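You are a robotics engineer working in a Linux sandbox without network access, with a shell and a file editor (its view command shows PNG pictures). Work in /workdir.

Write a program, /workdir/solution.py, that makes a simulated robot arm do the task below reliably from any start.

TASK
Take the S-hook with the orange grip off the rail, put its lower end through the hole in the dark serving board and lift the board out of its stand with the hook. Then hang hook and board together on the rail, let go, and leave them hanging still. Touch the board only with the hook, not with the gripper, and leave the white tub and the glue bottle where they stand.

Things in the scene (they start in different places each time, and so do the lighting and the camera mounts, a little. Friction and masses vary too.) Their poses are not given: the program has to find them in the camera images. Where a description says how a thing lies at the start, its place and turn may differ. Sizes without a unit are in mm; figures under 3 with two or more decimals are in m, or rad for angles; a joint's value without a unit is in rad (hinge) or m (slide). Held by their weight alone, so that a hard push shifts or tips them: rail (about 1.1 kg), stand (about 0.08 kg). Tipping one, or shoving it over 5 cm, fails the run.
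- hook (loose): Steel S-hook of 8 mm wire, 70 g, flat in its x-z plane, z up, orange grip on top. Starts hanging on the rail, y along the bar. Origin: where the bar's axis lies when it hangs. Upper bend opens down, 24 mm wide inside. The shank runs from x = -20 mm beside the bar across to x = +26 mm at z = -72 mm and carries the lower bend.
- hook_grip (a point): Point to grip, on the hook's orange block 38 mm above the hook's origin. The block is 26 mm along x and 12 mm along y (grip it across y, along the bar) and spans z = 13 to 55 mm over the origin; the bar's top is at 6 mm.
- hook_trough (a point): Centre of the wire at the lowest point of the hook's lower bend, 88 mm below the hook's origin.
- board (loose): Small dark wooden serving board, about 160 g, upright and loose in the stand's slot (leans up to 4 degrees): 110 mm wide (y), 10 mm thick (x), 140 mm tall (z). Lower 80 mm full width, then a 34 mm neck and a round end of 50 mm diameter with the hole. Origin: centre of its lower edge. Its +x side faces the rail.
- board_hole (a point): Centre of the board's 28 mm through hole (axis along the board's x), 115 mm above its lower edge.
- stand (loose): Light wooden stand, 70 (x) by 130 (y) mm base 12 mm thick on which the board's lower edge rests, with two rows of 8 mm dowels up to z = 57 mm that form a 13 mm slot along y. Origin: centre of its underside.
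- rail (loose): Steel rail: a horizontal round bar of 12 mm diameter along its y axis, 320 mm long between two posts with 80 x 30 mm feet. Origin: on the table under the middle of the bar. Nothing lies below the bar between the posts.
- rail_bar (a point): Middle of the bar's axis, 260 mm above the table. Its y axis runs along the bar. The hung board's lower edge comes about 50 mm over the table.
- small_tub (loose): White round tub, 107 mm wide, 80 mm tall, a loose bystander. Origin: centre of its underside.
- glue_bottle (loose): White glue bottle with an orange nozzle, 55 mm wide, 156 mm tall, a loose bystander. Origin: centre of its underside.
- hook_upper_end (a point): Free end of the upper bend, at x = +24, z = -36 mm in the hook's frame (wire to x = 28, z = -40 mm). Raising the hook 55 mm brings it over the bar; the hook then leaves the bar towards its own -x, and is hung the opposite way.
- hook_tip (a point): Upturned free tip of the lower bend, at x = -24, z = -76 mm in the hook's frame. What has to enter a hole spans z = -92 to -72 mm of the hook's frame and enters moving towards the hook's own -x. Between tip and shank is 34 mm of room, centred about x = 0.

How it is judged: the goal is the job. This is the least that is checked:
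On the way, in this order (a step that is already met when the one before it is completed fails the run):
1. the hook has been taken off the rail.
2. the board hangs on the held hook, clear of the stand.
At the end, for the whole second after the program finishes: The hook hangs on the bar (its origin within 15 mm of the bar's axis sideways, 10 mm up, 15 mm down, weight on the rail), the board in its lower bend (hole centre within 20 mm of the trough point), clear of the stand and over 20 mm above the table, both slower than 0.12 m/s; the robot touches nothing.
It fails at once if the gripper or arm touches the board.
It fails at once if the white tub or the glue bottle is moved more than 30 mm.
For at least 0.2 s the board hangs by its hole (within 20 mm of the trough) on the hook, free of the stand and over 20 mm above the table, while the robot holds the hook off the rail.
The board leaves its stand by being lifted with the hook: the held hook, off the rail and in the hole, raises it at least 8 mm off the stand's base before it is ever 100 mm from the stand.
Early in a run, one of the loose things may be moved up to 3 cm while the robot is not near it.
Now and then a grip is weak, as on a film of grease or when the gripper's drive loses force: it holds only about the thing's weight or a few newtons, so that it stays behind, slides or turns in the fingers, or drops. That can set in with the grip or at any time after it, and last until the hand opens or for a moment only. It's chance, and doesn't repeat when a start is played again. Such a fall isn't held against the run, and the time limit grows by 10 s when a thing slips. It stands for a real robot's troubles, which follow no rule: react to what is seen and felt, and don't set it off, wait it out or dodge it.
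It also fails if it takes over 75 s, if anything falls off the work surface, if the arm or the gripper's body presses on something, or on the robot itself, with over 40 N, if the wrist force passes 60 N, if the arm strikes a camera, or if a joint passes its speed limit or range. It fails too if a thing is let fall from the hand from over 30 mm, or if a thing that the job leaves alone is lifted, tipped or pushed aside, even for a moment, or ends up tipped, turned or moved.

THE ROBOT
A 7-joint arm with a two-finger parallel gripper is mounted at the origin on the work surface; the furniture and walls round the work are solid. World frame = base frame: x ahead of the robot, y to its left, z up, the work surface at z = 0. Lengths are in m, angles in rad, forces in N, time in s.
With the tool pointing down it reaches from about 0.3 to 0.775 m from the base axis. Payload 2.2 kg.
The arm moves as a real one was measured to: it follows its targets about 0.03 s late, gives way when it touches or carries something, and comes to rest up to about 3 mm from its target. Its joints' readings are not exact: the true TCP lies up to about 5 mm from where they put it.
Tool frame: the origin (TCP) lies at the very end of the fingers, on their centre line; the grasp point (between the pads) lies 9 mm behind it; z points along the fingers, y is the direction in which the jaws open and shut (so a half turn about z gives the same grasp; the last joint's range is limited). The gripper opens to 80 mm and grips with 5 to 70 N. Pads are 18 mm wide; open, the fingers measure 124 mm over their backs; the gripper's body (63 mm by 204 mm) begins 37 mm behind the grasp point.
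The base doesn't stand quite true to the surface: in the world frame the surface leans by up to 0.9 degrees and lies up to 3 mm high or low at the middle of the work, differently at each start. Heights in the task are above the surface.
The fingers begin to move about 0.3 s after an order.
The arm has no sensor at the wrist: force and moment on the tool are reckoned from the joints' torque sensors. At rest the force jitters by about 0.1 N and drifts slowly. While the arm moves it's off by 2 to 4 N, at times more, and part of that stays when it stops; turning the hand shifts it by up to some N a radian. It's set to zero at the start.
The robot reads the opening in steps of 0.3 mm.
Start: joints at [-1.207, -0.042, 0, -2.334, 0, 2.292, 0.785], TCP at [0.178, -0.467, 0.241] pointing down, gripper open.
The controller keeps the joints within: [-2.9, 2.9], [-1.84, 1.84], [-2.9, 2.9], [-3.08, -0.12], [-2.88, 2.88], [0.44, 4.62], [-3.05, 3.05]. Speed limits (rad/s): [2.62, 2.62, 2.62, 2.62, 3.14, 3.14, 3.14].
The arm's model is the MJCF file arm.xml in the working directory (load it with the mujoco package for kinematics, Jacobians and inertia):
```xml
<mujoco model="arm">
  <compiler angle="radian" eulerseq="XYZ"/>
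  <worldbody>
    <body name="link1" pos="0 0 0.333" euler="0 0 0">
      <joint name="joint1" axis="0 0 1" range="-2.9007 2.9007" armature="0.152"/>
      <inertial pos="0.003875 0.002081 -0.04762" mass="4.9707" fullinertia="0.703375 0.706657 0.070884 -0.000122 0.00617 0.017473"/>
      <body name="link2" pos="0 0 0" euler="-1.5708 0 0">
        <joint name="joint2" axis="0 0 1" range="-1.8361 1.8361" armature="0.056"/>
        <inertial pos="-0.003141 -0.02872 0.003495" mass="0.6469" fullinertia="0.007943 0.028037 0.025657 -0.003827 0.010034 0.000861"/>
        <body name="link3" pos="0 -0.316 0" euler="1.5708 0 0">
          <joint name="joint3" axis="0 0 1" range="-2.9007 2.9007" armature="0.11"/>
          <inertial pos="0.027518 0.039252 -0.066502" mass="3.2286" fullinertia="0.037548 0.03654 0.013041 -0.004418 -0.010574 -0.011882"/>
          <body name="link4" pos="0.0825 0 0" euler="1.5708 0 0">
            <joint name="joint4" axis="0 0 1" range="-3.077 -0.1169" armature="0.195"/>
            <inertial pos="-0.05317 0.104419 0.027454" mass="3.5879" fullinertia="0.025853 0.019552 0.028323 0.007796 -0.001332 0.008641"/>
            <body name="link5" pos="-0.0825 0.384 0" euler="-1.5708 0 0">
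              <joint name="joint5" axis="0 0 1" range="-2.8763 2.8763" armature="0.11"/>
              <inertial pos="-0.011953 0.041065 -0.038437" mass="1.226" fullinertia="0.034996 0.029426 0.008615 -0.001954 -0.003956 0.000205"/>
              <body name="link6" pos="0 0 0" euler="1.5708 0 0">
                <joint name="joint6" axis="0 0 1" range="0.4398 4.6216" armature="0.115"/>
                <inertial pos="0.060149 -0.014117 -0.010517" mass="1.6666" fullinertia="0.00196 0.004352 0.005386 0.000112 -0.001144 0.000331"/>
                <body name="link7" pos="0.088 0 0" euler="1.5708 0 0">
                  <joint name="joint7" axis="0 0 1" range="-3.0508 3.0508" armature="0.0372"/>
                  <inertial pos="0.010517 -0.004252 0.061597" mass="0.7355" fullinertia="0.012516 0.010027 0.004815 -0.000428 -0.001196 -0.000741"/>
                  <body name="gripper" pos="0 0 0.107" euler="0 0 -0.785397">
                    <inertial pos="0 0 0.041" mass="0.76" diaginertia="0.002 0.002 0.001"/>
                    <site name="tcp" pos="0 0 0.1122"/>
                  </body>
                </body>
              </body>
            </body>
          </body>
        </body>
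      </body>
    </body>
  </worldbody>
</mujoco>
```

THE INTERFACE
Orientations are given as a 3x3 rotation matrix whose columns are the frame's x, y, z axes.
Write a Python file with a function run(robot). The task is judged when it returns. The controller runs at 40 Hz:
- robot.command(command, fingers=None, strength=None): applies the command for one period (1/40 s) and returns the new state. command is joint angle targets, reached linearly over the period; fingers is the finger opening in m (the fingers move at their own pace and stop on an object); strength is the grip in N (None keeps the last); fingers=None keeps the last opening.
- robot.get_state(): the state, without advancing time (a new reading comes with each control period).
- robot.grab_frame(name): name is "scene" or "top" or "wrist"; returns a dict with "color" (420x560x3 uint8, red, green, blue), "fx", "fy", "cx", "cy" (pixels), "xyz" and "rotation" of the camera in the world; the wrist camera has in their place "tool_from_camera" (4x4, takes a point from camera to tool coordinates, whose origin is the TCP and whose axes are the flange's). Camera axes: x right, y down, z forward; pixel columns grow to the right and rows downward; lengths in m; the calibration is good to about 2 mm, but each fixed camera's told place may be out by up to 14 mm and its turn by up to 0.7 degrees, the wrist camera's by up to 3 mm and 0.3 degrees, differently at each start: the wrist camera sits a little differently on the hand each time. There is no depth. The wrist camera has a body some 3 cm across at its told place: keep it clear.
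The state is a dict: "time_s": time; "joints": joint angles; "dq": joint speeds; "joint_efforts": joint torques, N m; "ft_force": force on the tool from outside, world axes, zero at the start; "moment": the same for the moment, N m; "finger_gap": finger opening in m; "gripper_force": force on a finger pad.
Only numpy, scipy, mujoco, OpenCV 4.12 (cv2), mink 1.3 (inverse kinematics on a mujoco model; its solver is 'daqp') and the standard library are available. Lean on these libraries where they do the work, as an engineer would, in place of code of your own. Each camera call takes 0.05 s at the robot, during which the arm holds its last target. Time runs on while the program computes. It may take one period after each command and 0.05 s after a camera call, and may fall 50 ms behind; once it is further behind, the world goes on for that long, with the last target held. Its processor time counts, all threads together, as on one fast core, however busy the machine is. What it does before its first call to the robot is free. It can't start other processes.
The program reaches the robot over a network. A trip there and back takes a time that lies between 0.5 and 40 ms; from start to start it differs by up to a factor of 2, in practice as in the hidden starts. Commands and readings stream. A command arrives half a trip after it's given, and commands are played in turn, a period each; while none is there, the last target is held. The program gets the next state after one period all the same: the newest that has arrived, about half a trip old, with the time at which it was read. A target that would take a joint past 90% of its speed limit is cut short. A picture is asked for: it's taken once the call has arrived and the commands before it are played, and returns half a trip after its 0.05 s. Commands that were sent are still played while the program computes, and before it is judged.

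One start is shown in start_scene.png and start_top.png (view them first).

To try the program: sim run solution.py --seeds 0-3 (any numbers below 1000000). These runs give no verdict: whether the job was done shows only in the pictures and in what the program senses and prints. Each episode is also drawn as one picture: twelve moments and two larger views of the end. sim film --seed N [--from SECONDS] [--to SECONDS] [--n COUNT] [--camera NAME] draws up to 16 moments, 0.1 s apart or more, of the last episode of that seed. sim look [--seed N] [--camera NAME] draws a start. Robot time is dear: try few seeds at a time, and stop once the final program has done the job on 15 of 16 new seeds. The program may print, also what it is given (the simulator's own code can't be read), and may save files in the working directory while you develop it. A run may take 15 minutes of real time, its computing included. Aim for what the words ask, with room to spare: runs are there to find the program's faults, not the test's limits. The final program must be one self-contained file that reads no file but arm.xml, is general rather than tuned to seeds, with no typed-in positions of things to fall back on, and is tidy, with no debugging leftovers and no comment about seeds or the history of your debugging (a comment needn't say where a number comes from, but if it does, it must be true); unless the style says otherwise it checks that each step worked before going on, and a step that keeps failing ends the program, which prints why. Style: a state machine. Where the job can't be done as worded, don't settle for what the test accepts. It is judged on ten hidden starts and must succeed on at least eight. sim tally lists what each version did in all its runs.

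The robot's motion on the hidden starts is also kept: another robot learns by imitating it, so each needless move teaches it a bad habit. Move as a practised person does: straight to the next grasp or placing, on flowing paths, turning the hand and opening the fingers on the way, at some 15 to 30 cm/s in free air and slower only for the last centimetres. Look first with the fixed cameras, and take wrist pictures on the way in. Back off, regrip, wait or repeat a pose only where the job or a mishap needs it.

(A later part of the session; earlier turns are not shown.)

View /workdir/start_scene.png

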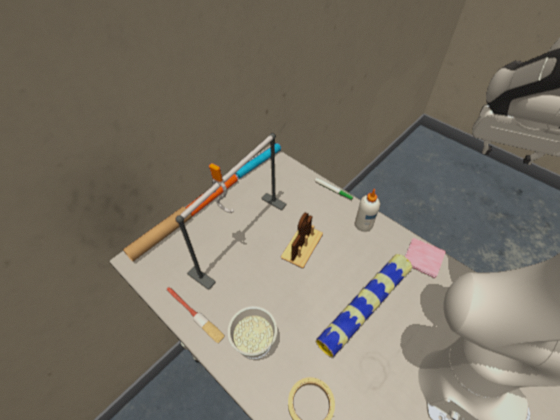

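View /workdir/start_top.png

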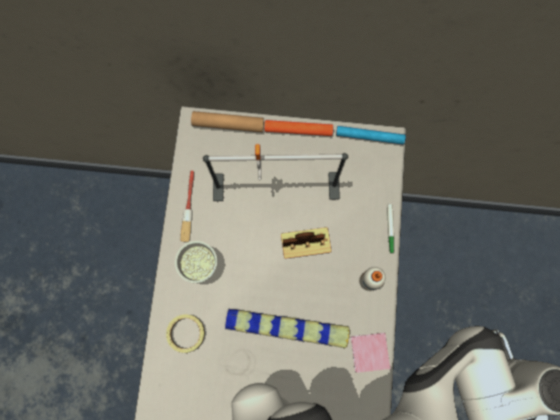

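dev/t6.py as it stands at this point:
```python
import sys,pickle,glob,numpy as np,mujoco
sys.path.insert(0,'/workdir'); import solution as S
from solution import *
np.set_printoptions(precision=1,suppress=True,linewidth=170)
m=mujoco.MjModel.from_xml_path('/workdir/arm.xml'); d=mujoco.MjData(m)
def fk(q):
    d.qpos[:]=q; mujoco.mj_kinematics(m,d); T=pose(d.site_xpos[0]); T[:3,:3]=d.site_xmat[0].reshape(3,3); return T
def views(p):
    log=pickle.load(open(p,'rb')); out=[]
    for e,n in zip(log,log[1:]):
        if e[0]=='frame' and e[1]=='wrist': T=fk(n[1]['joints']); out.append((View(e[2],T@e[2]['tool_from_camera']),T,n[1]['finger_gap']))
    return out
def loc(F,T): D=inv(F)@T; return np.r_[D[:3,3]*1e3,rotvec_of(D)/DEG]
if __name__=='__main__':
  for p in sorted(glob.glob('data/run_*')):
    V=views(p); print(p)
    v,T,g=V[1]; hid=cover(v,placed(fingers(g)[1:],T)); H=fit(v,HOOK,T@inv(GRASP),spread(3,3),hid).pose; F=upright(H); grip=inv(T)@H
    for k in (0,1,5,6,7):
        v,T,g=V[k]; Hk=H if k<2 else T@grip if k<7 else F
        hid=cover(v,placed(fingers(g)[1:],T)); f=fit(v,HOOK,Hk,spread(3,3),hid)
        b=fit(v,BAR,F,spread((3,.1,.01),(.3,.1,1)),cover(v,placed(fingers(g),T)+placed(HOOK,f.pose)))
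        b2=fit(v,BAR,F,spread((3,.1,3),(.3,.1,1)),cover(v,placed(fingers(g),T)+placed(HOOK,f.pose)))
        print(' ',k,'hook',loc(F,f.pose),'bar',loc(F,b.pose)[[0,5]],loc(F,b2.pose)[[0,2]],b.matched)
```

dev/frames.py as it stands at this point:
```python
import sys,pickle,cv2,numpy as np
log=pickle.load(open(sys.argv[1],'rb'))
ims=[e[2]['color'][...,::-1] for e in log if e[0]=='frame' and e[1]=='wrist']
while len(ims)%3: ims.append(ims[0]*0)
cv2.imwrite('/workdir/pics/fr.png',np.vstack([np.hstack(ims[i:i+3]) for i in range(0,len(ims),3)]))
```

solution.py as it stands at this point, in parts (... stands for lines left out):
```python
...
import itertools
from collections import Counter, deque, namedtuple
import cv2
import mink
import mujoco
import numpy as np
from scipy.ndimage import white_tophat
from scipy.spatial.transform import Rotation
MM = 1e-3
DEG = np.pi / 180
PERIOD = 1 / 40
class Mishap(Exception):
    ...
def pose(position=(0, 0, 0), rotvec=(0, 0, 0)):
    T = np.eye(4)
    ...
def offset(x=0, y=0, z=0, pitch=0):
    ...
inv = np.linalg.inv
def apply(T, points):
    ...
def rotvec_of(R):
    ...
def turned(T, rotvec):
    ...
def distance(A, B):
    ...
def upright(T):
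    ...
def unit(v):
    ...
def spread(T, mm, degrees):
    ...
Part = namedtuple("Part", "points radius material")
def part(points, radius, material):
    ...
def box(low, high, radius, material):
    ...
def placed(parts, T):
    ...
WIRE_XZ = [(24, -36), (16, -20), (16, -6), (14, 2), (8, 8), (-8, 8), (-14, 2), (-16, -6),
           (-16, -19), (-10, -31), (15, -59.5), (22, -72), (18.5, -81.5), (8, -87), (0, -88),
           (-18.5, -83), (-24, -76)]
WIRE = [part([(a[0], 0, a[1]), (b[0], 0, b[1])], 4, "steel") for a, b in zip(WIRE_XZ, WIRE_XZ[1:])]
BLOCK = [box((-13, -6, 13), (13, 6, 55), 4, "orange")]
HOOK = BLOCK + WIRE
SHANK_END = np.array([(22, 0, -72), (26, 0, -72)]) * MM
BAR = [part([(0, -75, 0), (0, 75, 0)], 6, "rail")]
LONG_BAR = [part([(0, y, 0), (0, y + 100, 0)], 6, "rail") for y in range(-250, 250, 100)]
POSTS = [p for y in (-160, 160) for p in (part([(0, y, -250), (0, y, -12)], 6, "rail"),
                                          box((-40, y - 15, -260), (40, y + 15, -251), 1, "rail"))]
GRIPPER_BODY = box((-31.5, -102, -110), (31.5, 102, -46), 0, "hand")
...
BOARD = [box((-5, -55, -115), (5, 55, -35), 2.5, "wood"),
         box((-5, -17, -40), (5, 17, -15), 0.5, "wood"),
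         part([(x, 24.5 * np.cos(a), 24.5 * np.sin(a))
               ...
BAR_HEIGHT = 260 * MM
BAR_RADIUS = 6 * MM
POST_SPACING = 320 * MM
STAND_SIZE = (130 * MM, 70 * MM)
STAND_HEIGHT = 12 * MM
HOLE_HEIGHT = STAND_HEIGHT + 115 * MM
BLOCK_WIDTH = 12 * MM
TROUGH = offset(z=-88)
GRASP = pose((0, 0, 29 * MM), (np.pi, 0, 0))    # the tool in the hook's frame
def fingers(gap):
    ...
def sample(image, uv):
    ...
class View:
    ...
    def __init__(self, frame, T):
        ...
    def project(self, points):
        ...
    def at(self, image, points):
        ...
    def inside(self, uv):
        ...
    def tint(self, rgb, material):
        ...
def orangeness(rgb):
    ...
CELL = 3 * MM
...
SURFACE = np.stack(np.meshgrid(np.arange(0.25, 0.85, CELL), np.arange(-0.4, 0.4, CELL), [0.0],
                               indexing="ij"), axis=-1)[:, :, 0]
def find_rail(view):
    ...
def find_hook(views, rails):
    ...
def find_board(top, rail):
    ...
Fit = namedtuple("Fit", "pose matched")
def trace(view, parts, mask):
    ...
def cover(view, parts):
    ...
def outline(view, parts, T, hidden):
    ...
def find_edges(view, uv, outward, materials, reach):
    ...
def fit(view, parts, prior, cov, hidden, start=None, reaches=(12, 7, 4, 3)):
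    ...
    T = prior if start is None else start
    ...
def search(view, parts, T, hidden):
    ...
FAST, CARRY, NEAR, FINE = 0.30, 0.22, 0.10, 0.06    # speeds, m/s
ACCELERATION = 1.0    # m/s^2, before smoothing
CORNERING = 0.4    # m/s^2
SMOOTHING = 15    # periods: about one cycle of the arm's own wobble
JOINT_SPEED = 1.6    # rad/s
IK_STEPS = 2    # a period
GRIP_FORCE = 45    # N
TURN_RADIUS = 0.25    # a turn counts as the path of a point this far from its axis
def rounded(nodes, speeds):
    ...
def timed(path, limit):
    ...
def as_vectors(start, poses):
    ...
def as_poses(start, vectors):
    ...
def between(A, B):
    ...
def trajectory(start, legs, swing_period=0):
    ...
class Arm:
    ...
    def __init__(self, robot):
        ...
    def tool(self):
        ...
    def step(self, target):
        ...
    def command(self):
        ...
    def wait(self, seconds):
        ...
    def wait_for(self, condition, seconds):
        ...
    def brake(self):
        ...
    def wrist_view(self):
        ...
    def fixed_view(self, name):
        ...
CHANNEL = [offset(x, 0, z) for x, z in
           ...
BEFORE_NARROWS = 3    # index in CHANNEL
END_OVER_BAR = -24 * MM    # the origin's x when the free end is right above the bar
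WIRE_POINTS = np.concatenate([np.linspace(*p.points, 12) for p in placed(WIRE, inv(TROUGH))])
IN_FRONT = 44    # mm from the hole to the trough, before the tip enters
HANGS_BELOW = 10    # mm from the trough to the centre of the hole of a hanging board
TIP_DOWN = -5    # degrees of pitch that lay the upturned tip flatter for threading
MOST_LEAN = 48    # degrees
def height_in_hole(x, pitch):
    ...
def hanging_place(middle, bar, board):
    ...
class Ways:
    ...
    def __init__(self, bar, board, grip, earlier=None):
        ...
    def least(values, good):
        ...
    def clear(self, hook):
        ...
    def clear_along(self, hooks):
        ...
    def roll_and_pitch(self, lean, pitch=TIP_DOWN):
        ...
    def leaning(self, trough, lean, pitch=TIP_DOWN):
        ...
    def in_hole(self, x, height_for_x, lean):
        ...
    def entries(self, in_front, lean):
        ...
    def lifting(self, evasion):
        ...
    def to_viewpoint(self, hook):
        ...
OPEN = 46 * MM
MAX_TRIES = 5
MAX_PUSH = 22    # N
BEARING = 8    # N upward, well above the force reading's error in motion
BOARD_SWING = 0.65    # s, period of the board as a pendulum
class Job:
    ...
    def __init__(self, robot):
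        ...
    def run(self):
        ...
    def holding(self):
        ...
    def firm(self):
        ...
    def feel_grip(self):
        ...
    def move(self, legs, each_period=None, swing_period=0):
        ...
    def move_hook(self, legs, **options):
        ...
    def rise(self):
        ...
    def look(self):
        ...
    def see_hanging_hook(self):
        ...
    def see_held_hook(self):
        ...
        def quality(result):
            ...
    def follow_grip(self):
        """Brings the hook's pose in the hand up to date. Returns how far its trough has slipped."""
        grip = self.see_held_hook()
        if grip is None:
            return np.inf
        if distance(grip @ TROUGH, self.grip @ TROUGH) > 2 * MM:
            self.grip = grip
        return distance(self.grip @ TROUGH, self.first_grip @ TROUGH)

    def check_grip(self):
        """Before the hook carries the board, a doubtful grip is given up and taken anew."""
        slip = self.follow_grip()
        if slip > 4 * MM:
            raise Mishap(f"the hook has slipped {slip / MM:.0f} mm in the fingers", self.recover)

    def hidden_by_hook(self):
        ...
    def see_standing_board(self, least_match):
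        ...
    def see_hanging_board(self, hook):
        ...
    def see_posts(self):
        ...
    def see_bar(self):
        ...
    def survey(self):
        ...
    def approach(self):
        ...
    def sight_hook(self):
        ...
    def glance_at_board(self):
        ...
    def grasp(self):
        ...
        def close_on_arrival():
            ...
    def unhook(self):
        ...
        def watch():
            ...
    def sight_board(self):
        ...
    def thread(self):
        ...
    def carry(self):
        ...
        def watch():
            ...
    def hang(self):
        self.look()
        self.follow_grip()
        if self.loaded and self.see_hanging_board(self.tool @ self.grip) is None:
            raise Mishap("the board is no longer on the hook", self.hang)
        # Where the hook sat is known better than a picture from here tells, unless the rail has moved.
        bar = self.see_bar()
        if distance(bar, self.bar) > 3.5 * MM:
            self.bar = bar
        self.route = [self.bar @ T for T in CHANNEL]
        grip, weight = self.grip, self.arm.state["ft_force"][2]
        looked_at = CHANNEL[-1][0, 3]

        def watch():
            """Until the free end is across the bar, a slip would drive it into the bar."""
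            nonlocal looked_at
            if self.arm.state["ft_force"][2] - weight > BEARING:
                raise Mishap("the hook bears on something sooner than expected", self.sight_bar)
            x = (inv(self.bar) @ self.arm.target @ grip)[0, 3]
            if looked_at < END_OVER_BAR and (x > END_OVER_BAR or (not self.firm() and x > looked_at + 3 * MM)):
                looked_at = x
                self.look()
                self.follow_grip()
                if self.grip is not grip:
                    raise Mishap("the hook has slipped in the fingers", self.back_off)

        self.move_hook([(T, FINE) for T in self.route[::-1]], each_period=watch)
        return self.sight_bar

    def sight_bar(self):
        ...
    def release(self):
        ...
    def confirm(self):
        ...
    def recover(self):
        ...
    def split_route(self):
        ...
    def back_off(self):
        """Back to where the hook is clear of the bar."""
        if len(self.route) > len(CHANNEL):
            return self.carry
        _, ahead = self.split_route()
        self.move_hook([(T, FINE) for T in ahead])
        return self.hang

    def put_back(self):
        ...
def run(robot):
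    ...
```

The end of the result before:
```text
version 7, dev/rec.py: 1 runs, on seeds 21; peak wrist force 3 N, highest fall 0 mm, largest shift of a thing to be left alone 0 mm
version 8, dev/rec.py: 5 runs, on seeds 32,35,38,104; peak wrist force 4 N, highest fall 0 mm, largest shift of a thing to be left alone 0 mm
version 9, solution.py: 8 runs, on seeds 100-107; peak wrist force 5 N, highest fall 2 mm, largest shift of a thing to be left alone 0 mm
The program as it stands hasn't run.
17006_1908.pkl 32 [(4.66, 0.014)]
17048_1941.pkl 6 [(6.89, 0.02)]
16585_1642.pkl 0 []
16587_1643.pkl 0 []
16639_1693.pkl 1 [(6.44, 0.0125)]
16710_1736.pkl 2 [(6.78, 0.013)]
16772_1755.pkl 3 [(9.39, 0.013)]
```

```bash
cd /workdir && python - <<'E'
s=open('/workdir/solution.py').read()
def rep(a,b,n=1):
    global s
    assert s.count(a)==n,(a,s.count(a)); s=s.replace(a,b)
rep('''        """Back to where the hook is clear of the bar."""''','''        """Back to where the hook is clear of the bar, without pushing it any further in."""''')
rep('''        _, ahead = self.split_route()
        self.move_hook([(T, FINE) for T in ahead])
''','''        _, (*ahead, end) = self.split_route()
        hook = self.arm.target @ self.grip
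        outward = [T for T in ahead if (T - hook)[:3, 3] @ self.bar[:3, 0] < MM]
        self.move_hook([(T, FINE) for T in outward + [end]])
''')
open('/workdir/solution.py','w').write(s)
E
echo "hang 0.08 2 0.0125" > dev/inject.txt; sim run dev/rec.py --seeds 104 | sed -n '1,2p;/ hang$/,$p'; rm dev/inject.txt
```

```text
seed 104: ran (19.45 s, 0.3 s of it while the program computed)
  peaks (forces smoothed over 0.04 s; joint_speed as a share of its limit): {'wrist_N': 3.25, 'joint_speed': 0.29}
    11.99 hang
       12.05 see_held_hook [-0.3  0.  -0.5] [-0.1  0.   0.2] {'level': 0.93, 'orange': 0.97, 'steel': 0.75} 2 0.049
       12.05 see_hanging_board [ -2.9  -0.5 -11.1] [ 0.5  3.3 -0.7] {'level': 0.94, 'wood': 0.96} 1 0.020
       12.05 see_bar [ 0.4 -0.   0. ] [ 0.   0.  -0.1] {'level': 0.81, 'rail': 0.79} 1 0.012
       12.45 see_held_hook [-0.3 -0.  -0.6] [-0.1  0.   0.2] {'level': 1.0, 'orange': 1.0, 'steel': 0.71} 2 0.038
       12.72 see_held_hook [ -0.2   0.6 -14. ] [-0.1 -5.  -0.3] {'level': 0.8, 'orange': 0.87, 'steel': 0.49} 4 0.107
    12.7 s, hang: the hook has slipped in the fingers
    12.93 back_off
    14.25 hang
       14.30 see_held_hook [-1.3  0.1  0.4] [0.1 4.3 0.3] {'level': 0.93, 'orange': 1.0, 'steel': 0.69} 2 0.041
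       14.30 see_hanging_board [ 2.7 -0.4 -9.7] [ 0.4 -0.7 -0.8] {'level': 1.0, 'wood': 1.0} 1 0.020
       14.30 see_bar [-1.2  0.   0. ] [ 0.   0.  -0.2] {'level': 0.76, 'rail': 0.73} 1 0.012
       15.32 see_held_hook [ 0.5 -0.2  1.2] [ 0.1 -0.   0.2] {'level': 0.64, 'orange': 1.0, 'steel': 0.53} 2 0.044
    16.50 sight_bar
       16.56 see_held_hook [-0.  -0.1  0.4] [0.1 0.3 0.1] {'level': 0.93, 'orange': 1.0, 'steel': 0.65} 2 0.048
       16.56 see_bar [ 0.1  0.  -0. ] [0. 0. 0.] {'level': 0.9, 'rail': 0.87} 1 0.012
    16.56 release
    17.88 confirm
       17.93 see_hanging_hook [-0.5 -0.2 -2.1] [ 0.2  4.1 -0.1] {'level': 0.91, 'orange': 1.0, 'rail': 0.88, 'steel': 0.71} 2 0.048
       17.93 see_hanging_board [  2.6  -0.2 -10.6] [ 0.6  0.5 -0.6] {'level': 1.0, 'wood': 1.0} 1 0.020
       18.08 see_hanging_hook [-0.7 -0.1 -2.6] [ 0.4  3.  -0.2] {'level': 0.87, 'orange': 1.0, 'rail': 0.85, 'steel': 0.62} 2 0.046
       18.08 see_hanging_board [  2.8  -0.2 -10.1] [ 0.8 -0.6 -0.7] {'level': 0.8, 'wood': 0.86} 1 0.024
    18.1 s: hook and board hang still on the rail
    /workdir/data/run_19182_3672.pkl
seed 104 drawn, picture: /workdir/pics/film_63_104.png
1 run
```

```bash
cd /workdir && python - <<'E'
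s=open('/workdir/solution.py').read()
a='''                self.follow_grip()
                if self.grip is not grip:
'''
assert a in s
s=s.replace(a,'''                if np.isinf(self.follow_grip()) or self.grip is not grip:
''')
a='''Returns how far its trough has slipped."""'''
assert a in s
s=s.replace('''"""Brings the hook's pose in the hand up to date. Returns how far its trough has slipped."""''','''"""Brings the hook's pose in the hand up to date. Returns how far its trough has slipped (inf if unseen)."""''')
open('/workdir/solution.py','w').write(s)
E
sim film --seed 104 --from 12.2 --to 16.7 --n 16 --camera wrist; echo "hang 0.8 2 0.0125" > dev/inject.txt; sim run dev/rec.py --seeds 103 | sed -n '1,2p;/ hang$/,$p'; rm dev/inject.txt; ls -t pics | head -3
```

```text
picture: /workdir/pics/part_3_104.png
seed 103: ran (44.55 s, 2.51 s of it while the program computed)
  peaks (forces smoothed over 0.04 s; joint_speed as a share of its limit): {'wrist_N': 7.08, 'joint_speed': 0.33}
    13.41 hang
       13.46 see_held_hook [-0.  -0.1  0.2] [-0.   0.7  0. ] {'level': 0.5, 'orange': 1.0, 'steel': 0.01} 2 0.044
       13.46 see_bar [ 2. -0. -0.] [ 0.   0.  -0.1] {'level': 0.63, 'rail': 0.61} 1 0.012
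       14.13 see_held_hook [ 0.3  0.  -0.9] [-0.2 -1.5  0. ] {'level': 0.57, 'orange': 1.0, 'steel': 0.02} 3 0.075
    14.1 s, hang: the hook has slipped in the fingers
    14.35 back_off
    15.38 hang
       15.43 see_held_hook [-2.4 -0.4 -0.9] [ 0.2 -5.2  0. ] {'level': 0.5, 'orange': 0.63, 'steel': 0.0} 17 0.327
       15.43 see_bar [ 1.8  0.  -0. ] [ 0.  0. -0.] {'level': 0.72, 'rail': 0.7} 1 0.008
       16.69 see_held_hook [-0.7  0.3 -1.3] [ 0.1 -0.5  0. ] {'level': 0.4, 'orange': 0.63, 'steel': 0.0} 17 0.315
    18.18 sight_bar
       18.23 see_held_hook [-0.8  0.2 -1. ] [ 0.1  0.  -0. ] {'level': 0.64, 'orange': 0.97, 'steel': 0.07} 2 0.044
       18.23 see_bar [-0.4  0.   0. ] [ 0.   0.  -0.1] {'level': 0.69, 'rail': 0.66} 1 0.008
    18.23 release
    18.93 sight_hook
       18.98 see_hanging_hook [-0.5  0.1  0.2] [-0.3  1.5  0.1] {'level': 0.59, 'orange': 1.0, 'rail': 0.62, 'steel': 0.02} 2 0.026
       18.98 see_posts [-2.4 -1.2  0.2] [ 0.4 -0.3 -0.2] {'level': 0.95, 'rail': 0.83} 1 0.020
       18.98 see_standing_board [-0.7  0.6 -0.6] [ 0.8  0.4 -0.2] {'level': 0.82, 'wood': 0.84} 1 0.020
    18.98 grasp
       19.89 see_held_hook [ 1.2 -0.6  1. ] [-0.1  0.3 -0. ] {'level': 0.6, 'orange': 1.0, 'steel': 0.14} 2 0.040
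       19.89 see_bar [ 0. -0. -0.] [ 0.   0.  -0.1] {'level': 0.73, 'rail': 0.72} 1 0.012
       19.89 see_standing_board None {'level': 0.46, 'wood': 0.38} 1 0.020
    19.89 unhook
       20.88 see_held_hook [ 0.1 -0.1  0.2] [-0. -0.  0.] {'level': 0.53, 'orange': 1.0, 'steel': 0.13} 2 0.027
    22.0 s, unhook: the grip has lost its force
    22.18 recover
    22.18 put_back
       22.23 see_held_hook [-0.7 -0.2 -3.2] [-0.   2.2  0.1] {'level': 0.57, 'orange': 1.0, 'steel': 0.24} 6 0.091
    23.20 hang
       23.25 see_held_hook [-0.6  0.1 -2. ] [-0.2 -0.8 -0.2] {'level': 0.43, 'orange': 0.98, 'steel': 0.0} 17 0.296
       23.25 see_bar [0. 0. 0.] [0. 0. 0.] {'level': 0.17, 'rail': 0.16} 2 0.012
       24.39 see_held_hook [ 0.4 -0.1  0.7] [-0.1  0.   0. ] {'level': 0.58, 'orange': 1.0, 'steel': 0.0} 2 0.027
    25.57 sight_bar
       25.62 see_held_hook [ 1.8 -0.4  4.2] [0.4 0.6 0.2] {'level': 0.64, 'orange': 0.98, 'steel': 0.21} 14 0.238
       25.62 see_bar [0.4 0.  0. ] [0. 0. 0.] {'level': 0.68, 'rail': 0.67} 1 0.008
    25.62 release
    26.46 sight_hook
       26.51 see_hanging_hook [ 0.2 -0.2 -0. ] [-0.4  1.3  0.1] {'level': 0.65, 'orange': 0.97, 'rail': 0.66, 'steel': 0.16} 2 0.047
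       26.51 see_posts [1.3 0.7 0.1] [-0.2  0.2  0.1] {'level': 0.69, 'rail': 0.8} 1 0.032
       26.51 see_standing_board [ 1.4 -0.3  3. ] [-0.7 -0.5  1.5] {'level': 0.88, 'wood': 0.83} 1 0.020
    26.51 grasp
       27.43 see_held_hook [ 0.3 -1.2  1. ] [0.4 0.2 0.1] {'level': 0.64, 'orange': 1.0, 'steel': 0.12} 8 0.212
       27.43 see_bar [ 0.1 -0.  -0. ] [ 0.   0.  -0.2] {'level': 0.69, 'rail': 0.67} 1 0.008
       27.43 see_standing_board None {'level': 0.5, 'wood': 0.4} 1 0.032
    27.43 unhook
       28.52 see_held_hook [-0.8  0.1 -1.6] [-0.1 -0.1 -0.1] {'level': 0.64, 'orange': 1.0, 'steel': 0.17} 6 0.152
    30.68 sight_board
       30.73 see_held_hook [-0.5  0.  -0.2] [ 0.   0.6 -0.1] {'level': 0.64, 'orange': 1.0, 'steel': 0.58} 2 0.040
       30.73 see_standing_board [-1.3  1.1 -1.9] [ 0.3  0.1 -1.4] {'level': 0.84, 'wood': 0.87} 1 0.028
    30.73 thread
       32.86 see_held_hook [-0.3  0.1 -0.3] [ 0.   0.2 -0.1] {'level': 0.86, 'orange': 1.0, 'steel': 0.48} 2 0.044
       32.86 see_hanging_board [ -2.2  -0.  -10.3] [ 0.2 -1.   0.1] {'level': 0.95, 'wood': 0.96} 1 0.016
    32.86 carry
    35.56 hang
       35.62 see_held_hook [-0.3  0.  -0.2] [ 0.1  0.4 -0. ] {'level': 0.86, 'orange': 0.97, 'steel': 0.42} 2 0.043
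       35.62 see_hanging_board [ -2.1   0.  -10. ] [ 0.8  1.9 -0.3] {'level': 1.0, 'wood': 1.0} 1 0.016
       35.62 see_bar [ 1.  0. -0.] [0.  0.  0.1] {'level': 0.57, 'rail': 0.55} 1 0.012
       36.29 see_held_hook [-1.1  0.4 -3.1] [-0.3 -1.2 -0.2] {'level': 0.86, 'orange': 0.92, 'steel': 0.27} 3 0.067
    36.3 s, hang: the hook has slipped in the fingers
    36.44 back_off
    37.47 hang
       37.52 see_held_hook [ 0.1 -0.1  1.3] [0.2 1.2 0. ] {'level': 0.8, 'orange': 0.97, 'steel': 0.43} 2 0.043
       37.52 see_hanging_board [ 0.6 -0.2 -8.7] [ 0.5  0.7 -0.3] {'level': 0.98, 'wood': 0.99} 1 0.016
       37.52 see_bar [ 1. -0. -0.] [ 0.  0. -0.] {'level': 0.56, 'rail': 0.54} 1 0.012
       38.44 see_held_hook [ 1.1 -0.2  1.9] [ 0.1 -0.  -0. ] {'level': 0.62, 'orange': 0.97, 'steel': 0.25} 2 0.028
    38.4 s, hang: the hook has slipped in the fingers
    38.59 back_off
    39.49 hang
       39.54 see_held_hook [-0.3  0.1 -0.2] [ 0.   0.4 -0. ] {'level': 0.86, 'orange': 0.97, 'steel': 0.45} 2 0.044
       39.54 see_hanging_board [ -0.4  -0.4 -10.4] [-0.3  0.1 -0.3] {'level': 1.0, 'wood': 1.0} 1 0.020
       39.54 see_bar [ 1.  0. -0.] [0. 0. 0.] {'level': 0.59, 'rail': 0.57} 1 0.008
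       40.22 see_held_hook [ 0.3 -0.   0.5] [ 0.1 -0.  -0. ] {'level': 0.69, 'orange': 0.97, 'steel': 0.25} 2 0.026
    41.39 sight_bar
       41.44 see_held_hook [-0.3  0.1 -0.2] [0.  0.4 0.1] {'level': 0.86, 'orange': 1.0, 'steel': 0.45} 2 0.024
       41.44 see_bar [ 0.2 -0.  -0. ] [ 0.  0. -0.] {'level': 0.71, 'rail': 0.7} 1 0.008
    41.44 release
    42.84 confirm
       42.89 see_hanging_hook [ 0.4 -0.  -1.3] [-0.2 -0.9  0.1] {'level': 0.68, 'orange': 1.0, 'rail': 0.63, 'steel': 0.65} 2 0.037
       42.89 see_hanging_board [  0.8  -0.3 -10.4] [ 0.2 -1.2 -0.5] {'level': 1.0, 'wood': 1.0} 1 0.016
       43.05 see_hanging_hook [ 0.5 -0.1 -0.5] [-0.3 -0.5  0.1] {'level': 0.7, 'orange': 1.0, 'rail': 0.6, 'steel': 0.59} 2 0.045
       43.05 see_hanging_board [  0.8  -0.2 -10.3] [ 0.1 -0.8 -0.7] {'level': 1.0, 'wood': 1.0} 1 0.020
    43.0 s: hook and board hang still on the rail
    /workdir/data/run_19254_3717.pkl
seed 103 drawn, picture: /workdir/pics/film_64_103.png
1 run
film_64_103.png
part_3_104.png
film_63_104.png
```

```bash
cd /workdir && cat > /tmp/strip.py <<'E'
import sys; sys.path.insert(0,'dev')
from t6 import *
p=sys.argv[1]; log=pickle.load(open(p,'rb')); V=views(p); ts=[n[1]['time_s'] for e,n in zip(log,log[1:]) if e[0]=='frame' and e[1]=='wrist']
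row=[]
for (v,T,g),t in zip(V,ts):
    im=cv2.resize(v.rgb[140:420,180:290,::-1].astype(np.uint8),None,fx=1.5,fy=1.5,interpolation=cv2.INTER_CUBIC); cv2.putText(im,f'{t:.1f}',(2,15),0,.5,(255,0,0),2); row.append(im)
while len(row)%10: row.append(im*0)
cv2.imwrite('pics/fr.png',np.vstack([np.hstack(row[i:i+10]) for i in range(0,len(row),10)]))
F=[(e[3]['time_s'],e[3]['gripper_force']) for e in log if e[0]=='cmd' and e[2]!=.046 and abs(e[3]['finger_gap']-.012)<.003]
print([(round(t,2),round(f)) for (t,f),(_,f0) in zip(F[1:],F) if abs(f-f0)>3])
E
python /tmp/strip.py data/run_19254_3717.pkl
```

View /workdir/pics/fr.png

View /workdir/pics/part_3_104.png

```text
[(4.6, 45), (14.55, 0), (14.6, 34), (14.62, 45), (19.74, 0), (19.77, 45), (22.03, 19), (22.06, 9), (22.16, 45), (27.3, 0), (27.32, 45)]
```

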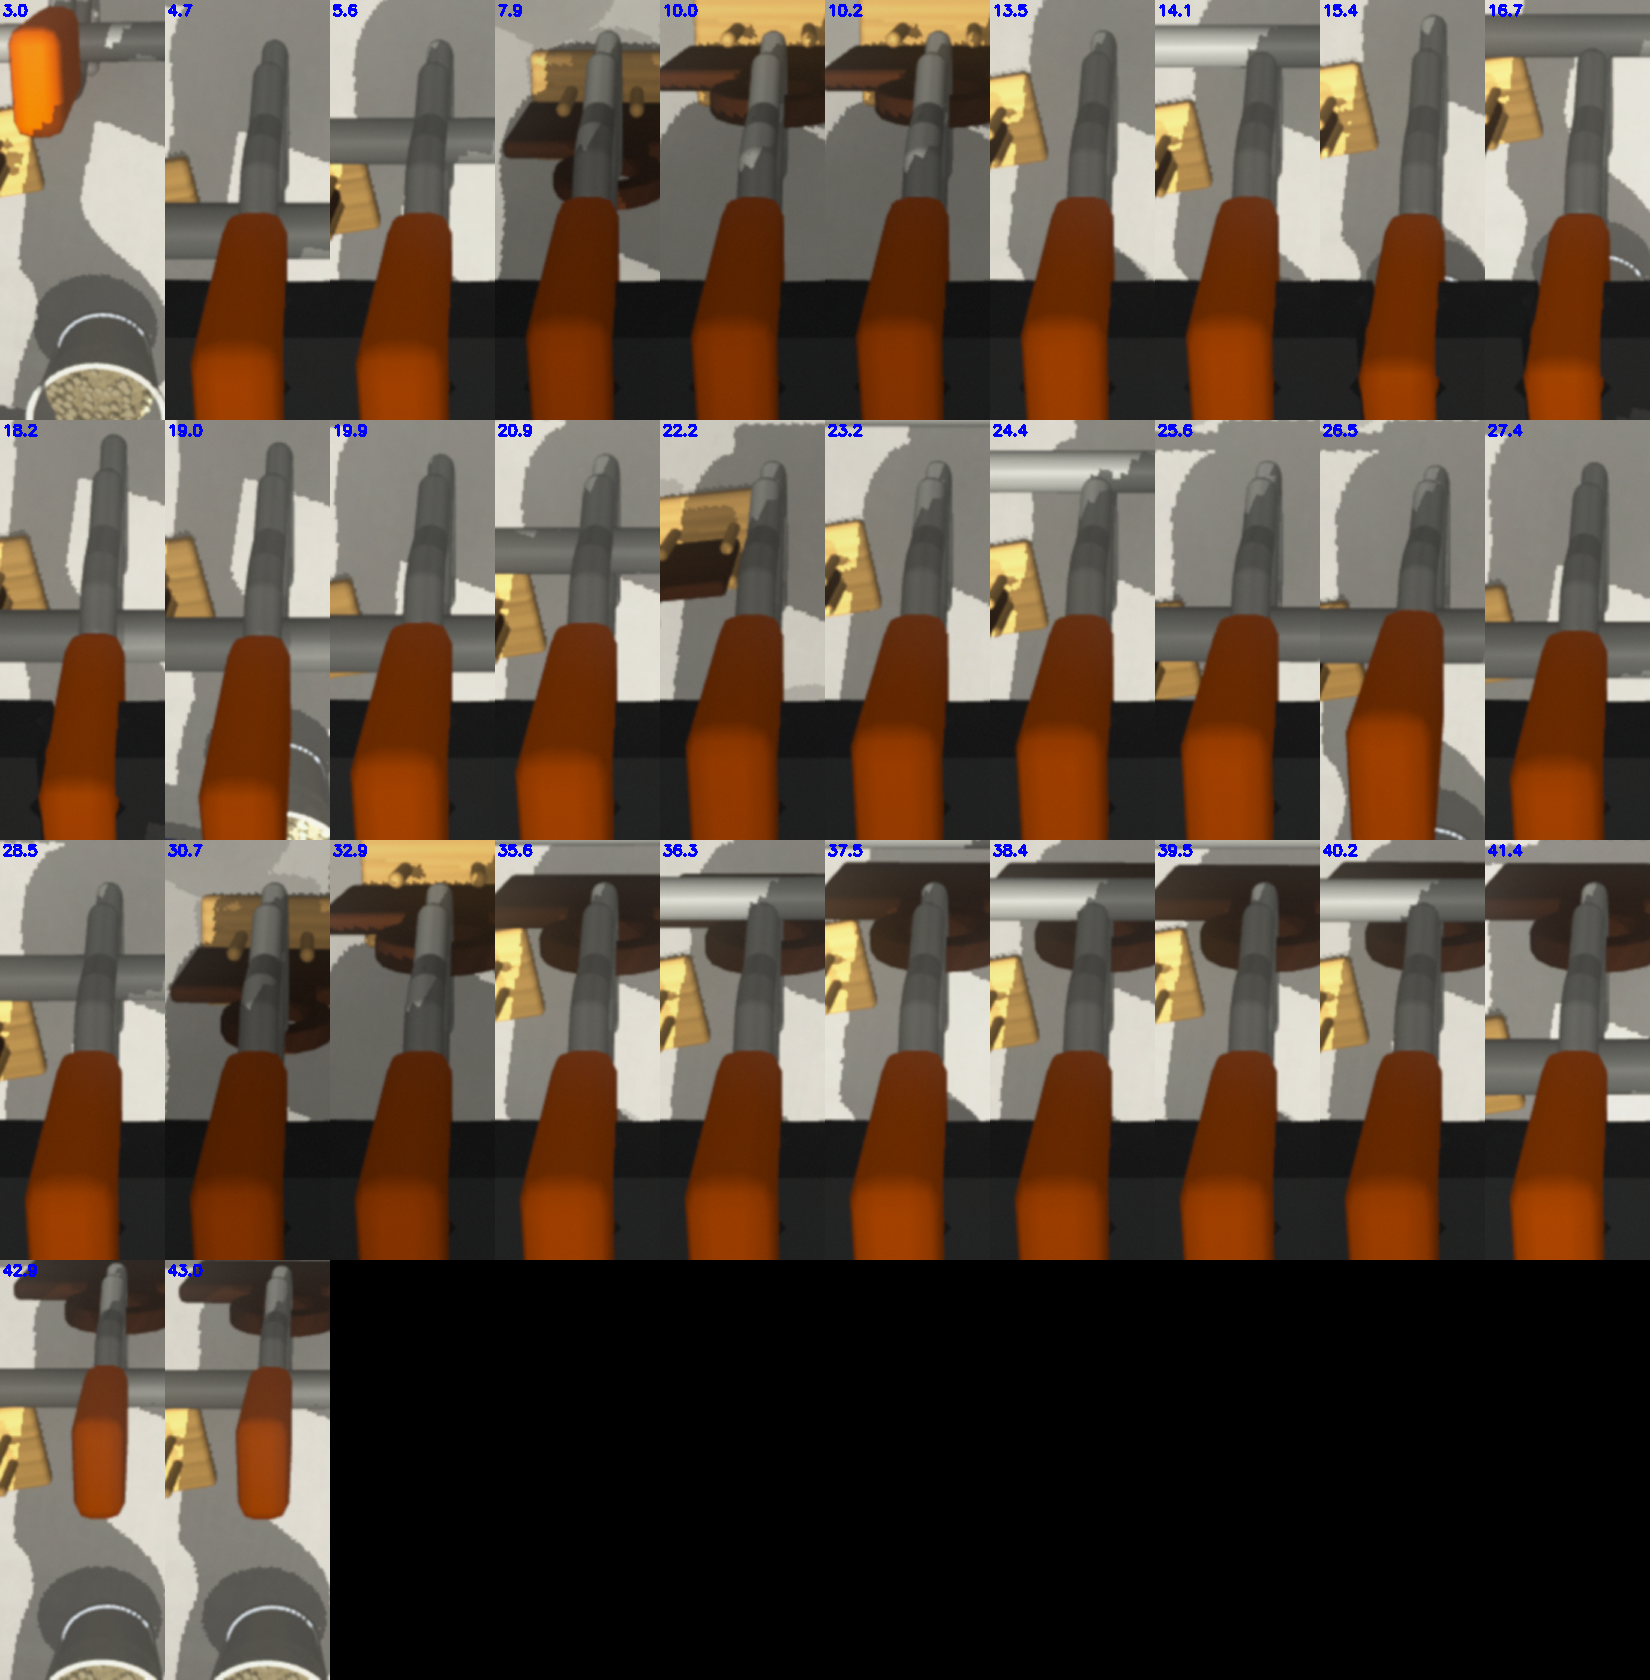

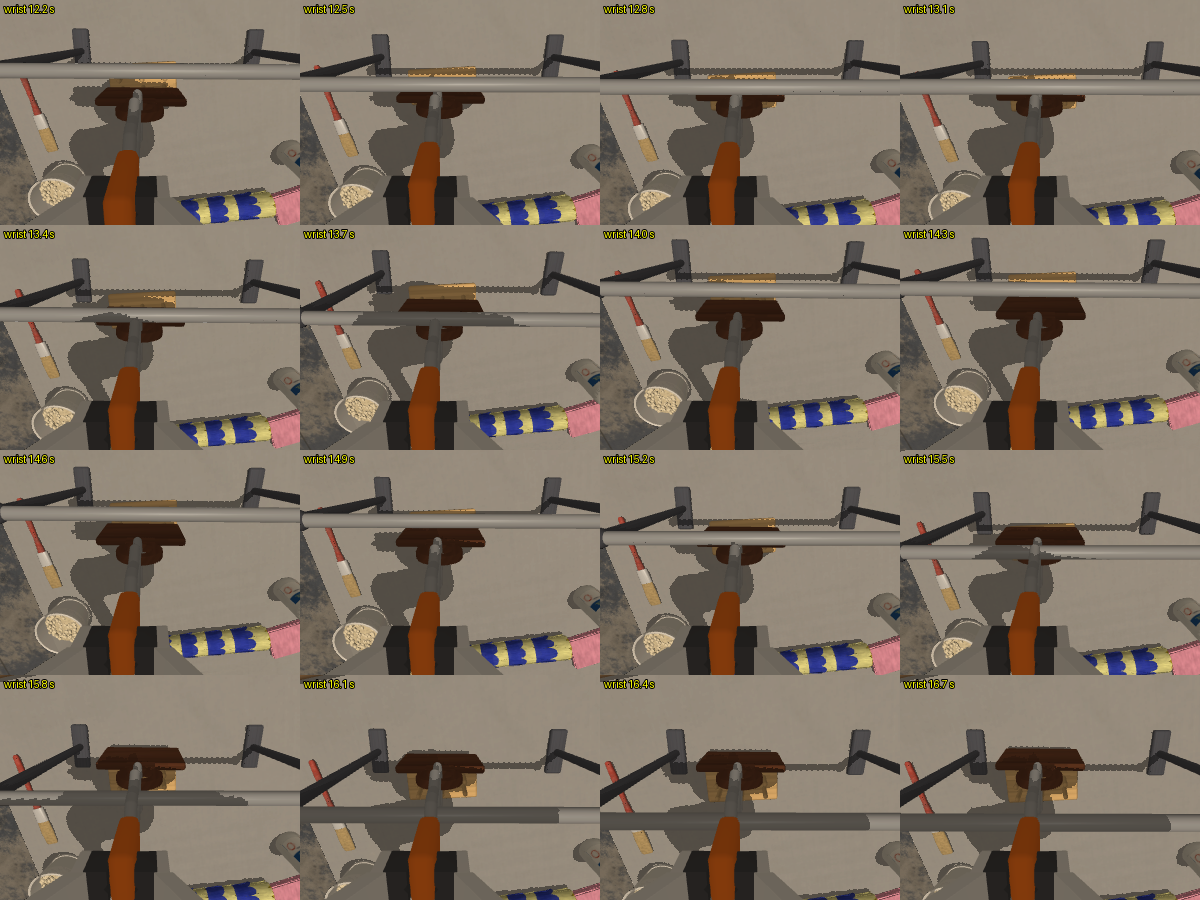

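```bash
cd /workdir && cat > dev/sil.py <<'E'
import sys; sys.path.insert(0,'dev')
from t6 import *
def gaps(v,T,g,grip):
    hid=cover(v,placed(fingers(g)[1:],T)); pts,n,m=outline(v,BLOCK,T@grip,hid); return pts,n
ALL=sorted(glob.glob('data/old/run_*')+glob.glob('data/run_*')+glob.glob('data/inj/*'))
if __name__=='__main__':
  for p in ALL:
    V=views(p); out=[]; ref=None
    for v,T,g in V:
        if abs(g-.012)>.003: ref=None; out.append('|'); continue
        if ref is None:
            H=T@inv(GRASP); hid=cover(v,placed(fingers(g)[1:],T)); grip=inv(T)@fit(v,HOOK,H,spread(H,(3,2,5),(.3,5,.5)),hid).pose
            pts,n,m=outline(v,BLOCK,T@grip,hid); uv=v.project(pts); o=unit(v.project(pts+MM*n)-uv); ref=find_edges(v,uv,o,m,5)[0]; continue
        gp,f=find_edges(v,uv,o,m,5); d=np.where(f,abs(gp-ref),9); out.append(f'{np.percentile(d,85):.1f}')
        if np.percentile(d,85)>1:
            H=T@grip; hid=cover(v,placed(fingers(g)[1:],T)); grip=inv(T)@fit(v,HOOK,H,spread(H,(3,2,5),(.3,5,.5)),hid).pose
            pts,n,m=outline(v,BLOCK,T@grip,hid); uv=v.project(pts); o=unit(v.project(pts+MM*n)-uv); ref=find_edges(v,uv,o,m,5)[0]
    v=V[1][0]; r,g_,b=np.log(v.rgb[::8,::8]+4).reshape(-1,3).T
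    print(p[-14:],f'warm {np.median(r-b):.2f}',len(uv),(abs(o[:,1])>.7).sum(),*out)
E
python dev/sil.py
```

```text
17006_1908.pkl warm 0.13 41 7 | 9.0 | | | 0.1 0.2 0.3 0.3 0.1 0.1 | |
17048_1941.pkl warm 0.14 38 7 | 0.1 | |
16004_1387.pkl warm 0.22 40 7 | 0.3 0.2 0.1 0.1 0.0 | |
16115_1472.pkl warm 0.18 39 7 | 0.1 0.2 0.1 0.1 0.0 | |
16118_1475.pkl warm 0.10 38 7 | 0.2 0.3 0.2 0.0 0.0 | |
16118_1478.pkl warm 0.13 38 7 | 0.2 0.3 0.1 0.1 0.1 | |
16121_1470.pkl warm 0.14 38 7 | 0.2 0.2 0.2 0.1 0.1 | |
16165_1505.pkl warm 0.25 38 7 | 0.3 0.3 0.3 0.2 0.1 | |
16171_1508.pkl warm 0.14 38 7 | 0.2 0.3 0.2 0.1 0.1 | |
16585_1642.pkl warm 0.21 38 7 | 0.2 0.2 0.2 0.2 0.1 | |
16587_1643.pkl warm 0.15 39 7 | 0.1 0.1 0.1 0.1 0.1 | |
16639_1693.pkl warm 0.08 40 7 | 0.0 1.9 0.0 0.1 0.1 | |
16710_1736.pkl warm 0.10 41 7 | 0.1 9.0 0.0 0.3 0.2 | 0.1 0.2 0.3 0.1 0.1 | |
16772_1755.pkl warm 0.17 40 7 | 0.1 0.2 9.0 9.0 0.7 1.9 | 0.1 0.1 0.2 0.0 0.1 | |
17165_2014.pkl warm 0.25 39 7 | 0.1 0.1 0.1 0.1 0.0 | |
17187_2015.pkl warm 0.19 40 7 | 0.4 | 0.3 0.3 1.5 0.0 0.2 0.3 | 0.1 0.3 0.3 0.1 0.0 | |
17377_2159.pkl warm 0.14 38 7 | 0.0 0.3 0.4 0.1 0.0 | |
17379_2160.pkl warm 0.14 40 7 | 0.1 0.1 0.1 0.0 0.0 | | |
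17381_2158.pkl warm 0.13 38 7 | 0.1 0.2 0.2 0.2 0.1 | |
17457_2259.pkl warm 0.12 40 7 | 0.1 6.4 | 0.1 0.2 0.2 0.2 0.0 0.1 | 0.1 0.2 0.2 0.1 0.1 | |
18203_2896.pkl warm 0.06 38 7 | 0.0 0.3 0.2 0.2 0.1 0.1 | |
18506_3109.pkl warm 0.18 40 7 | 0.1 0.7
18615_3226.pkl warm 0.10 40 7 | 0.1 0.3 0.3 0.1 0.0 | |
18616_3225.pkl warm 0.18 40 7 | 0.1 0.6 0.6 0.0 0.0 | |
18942_3568.pkl warm 0.11 40 7 | 0.1 0.4 0.1 0.1 0.1 | |
19182_3672.pkl warm 0.11 46 7 | 0.0 0.4 0.2 0.0 0.4 9.0 0.2 0.2 0.1 | |
19254_3717.pkl warm 0.06 40 7 | 0.1 5.5 0.1 0.1 0.2 0.3 9.0 0.1 0.1 | 0.1 4.7 0.2 0.2 0.2 | 0.1 0.1 0.1 0.1 0.1 0.1 0.1 0.1 0.1 0.0 | |
```

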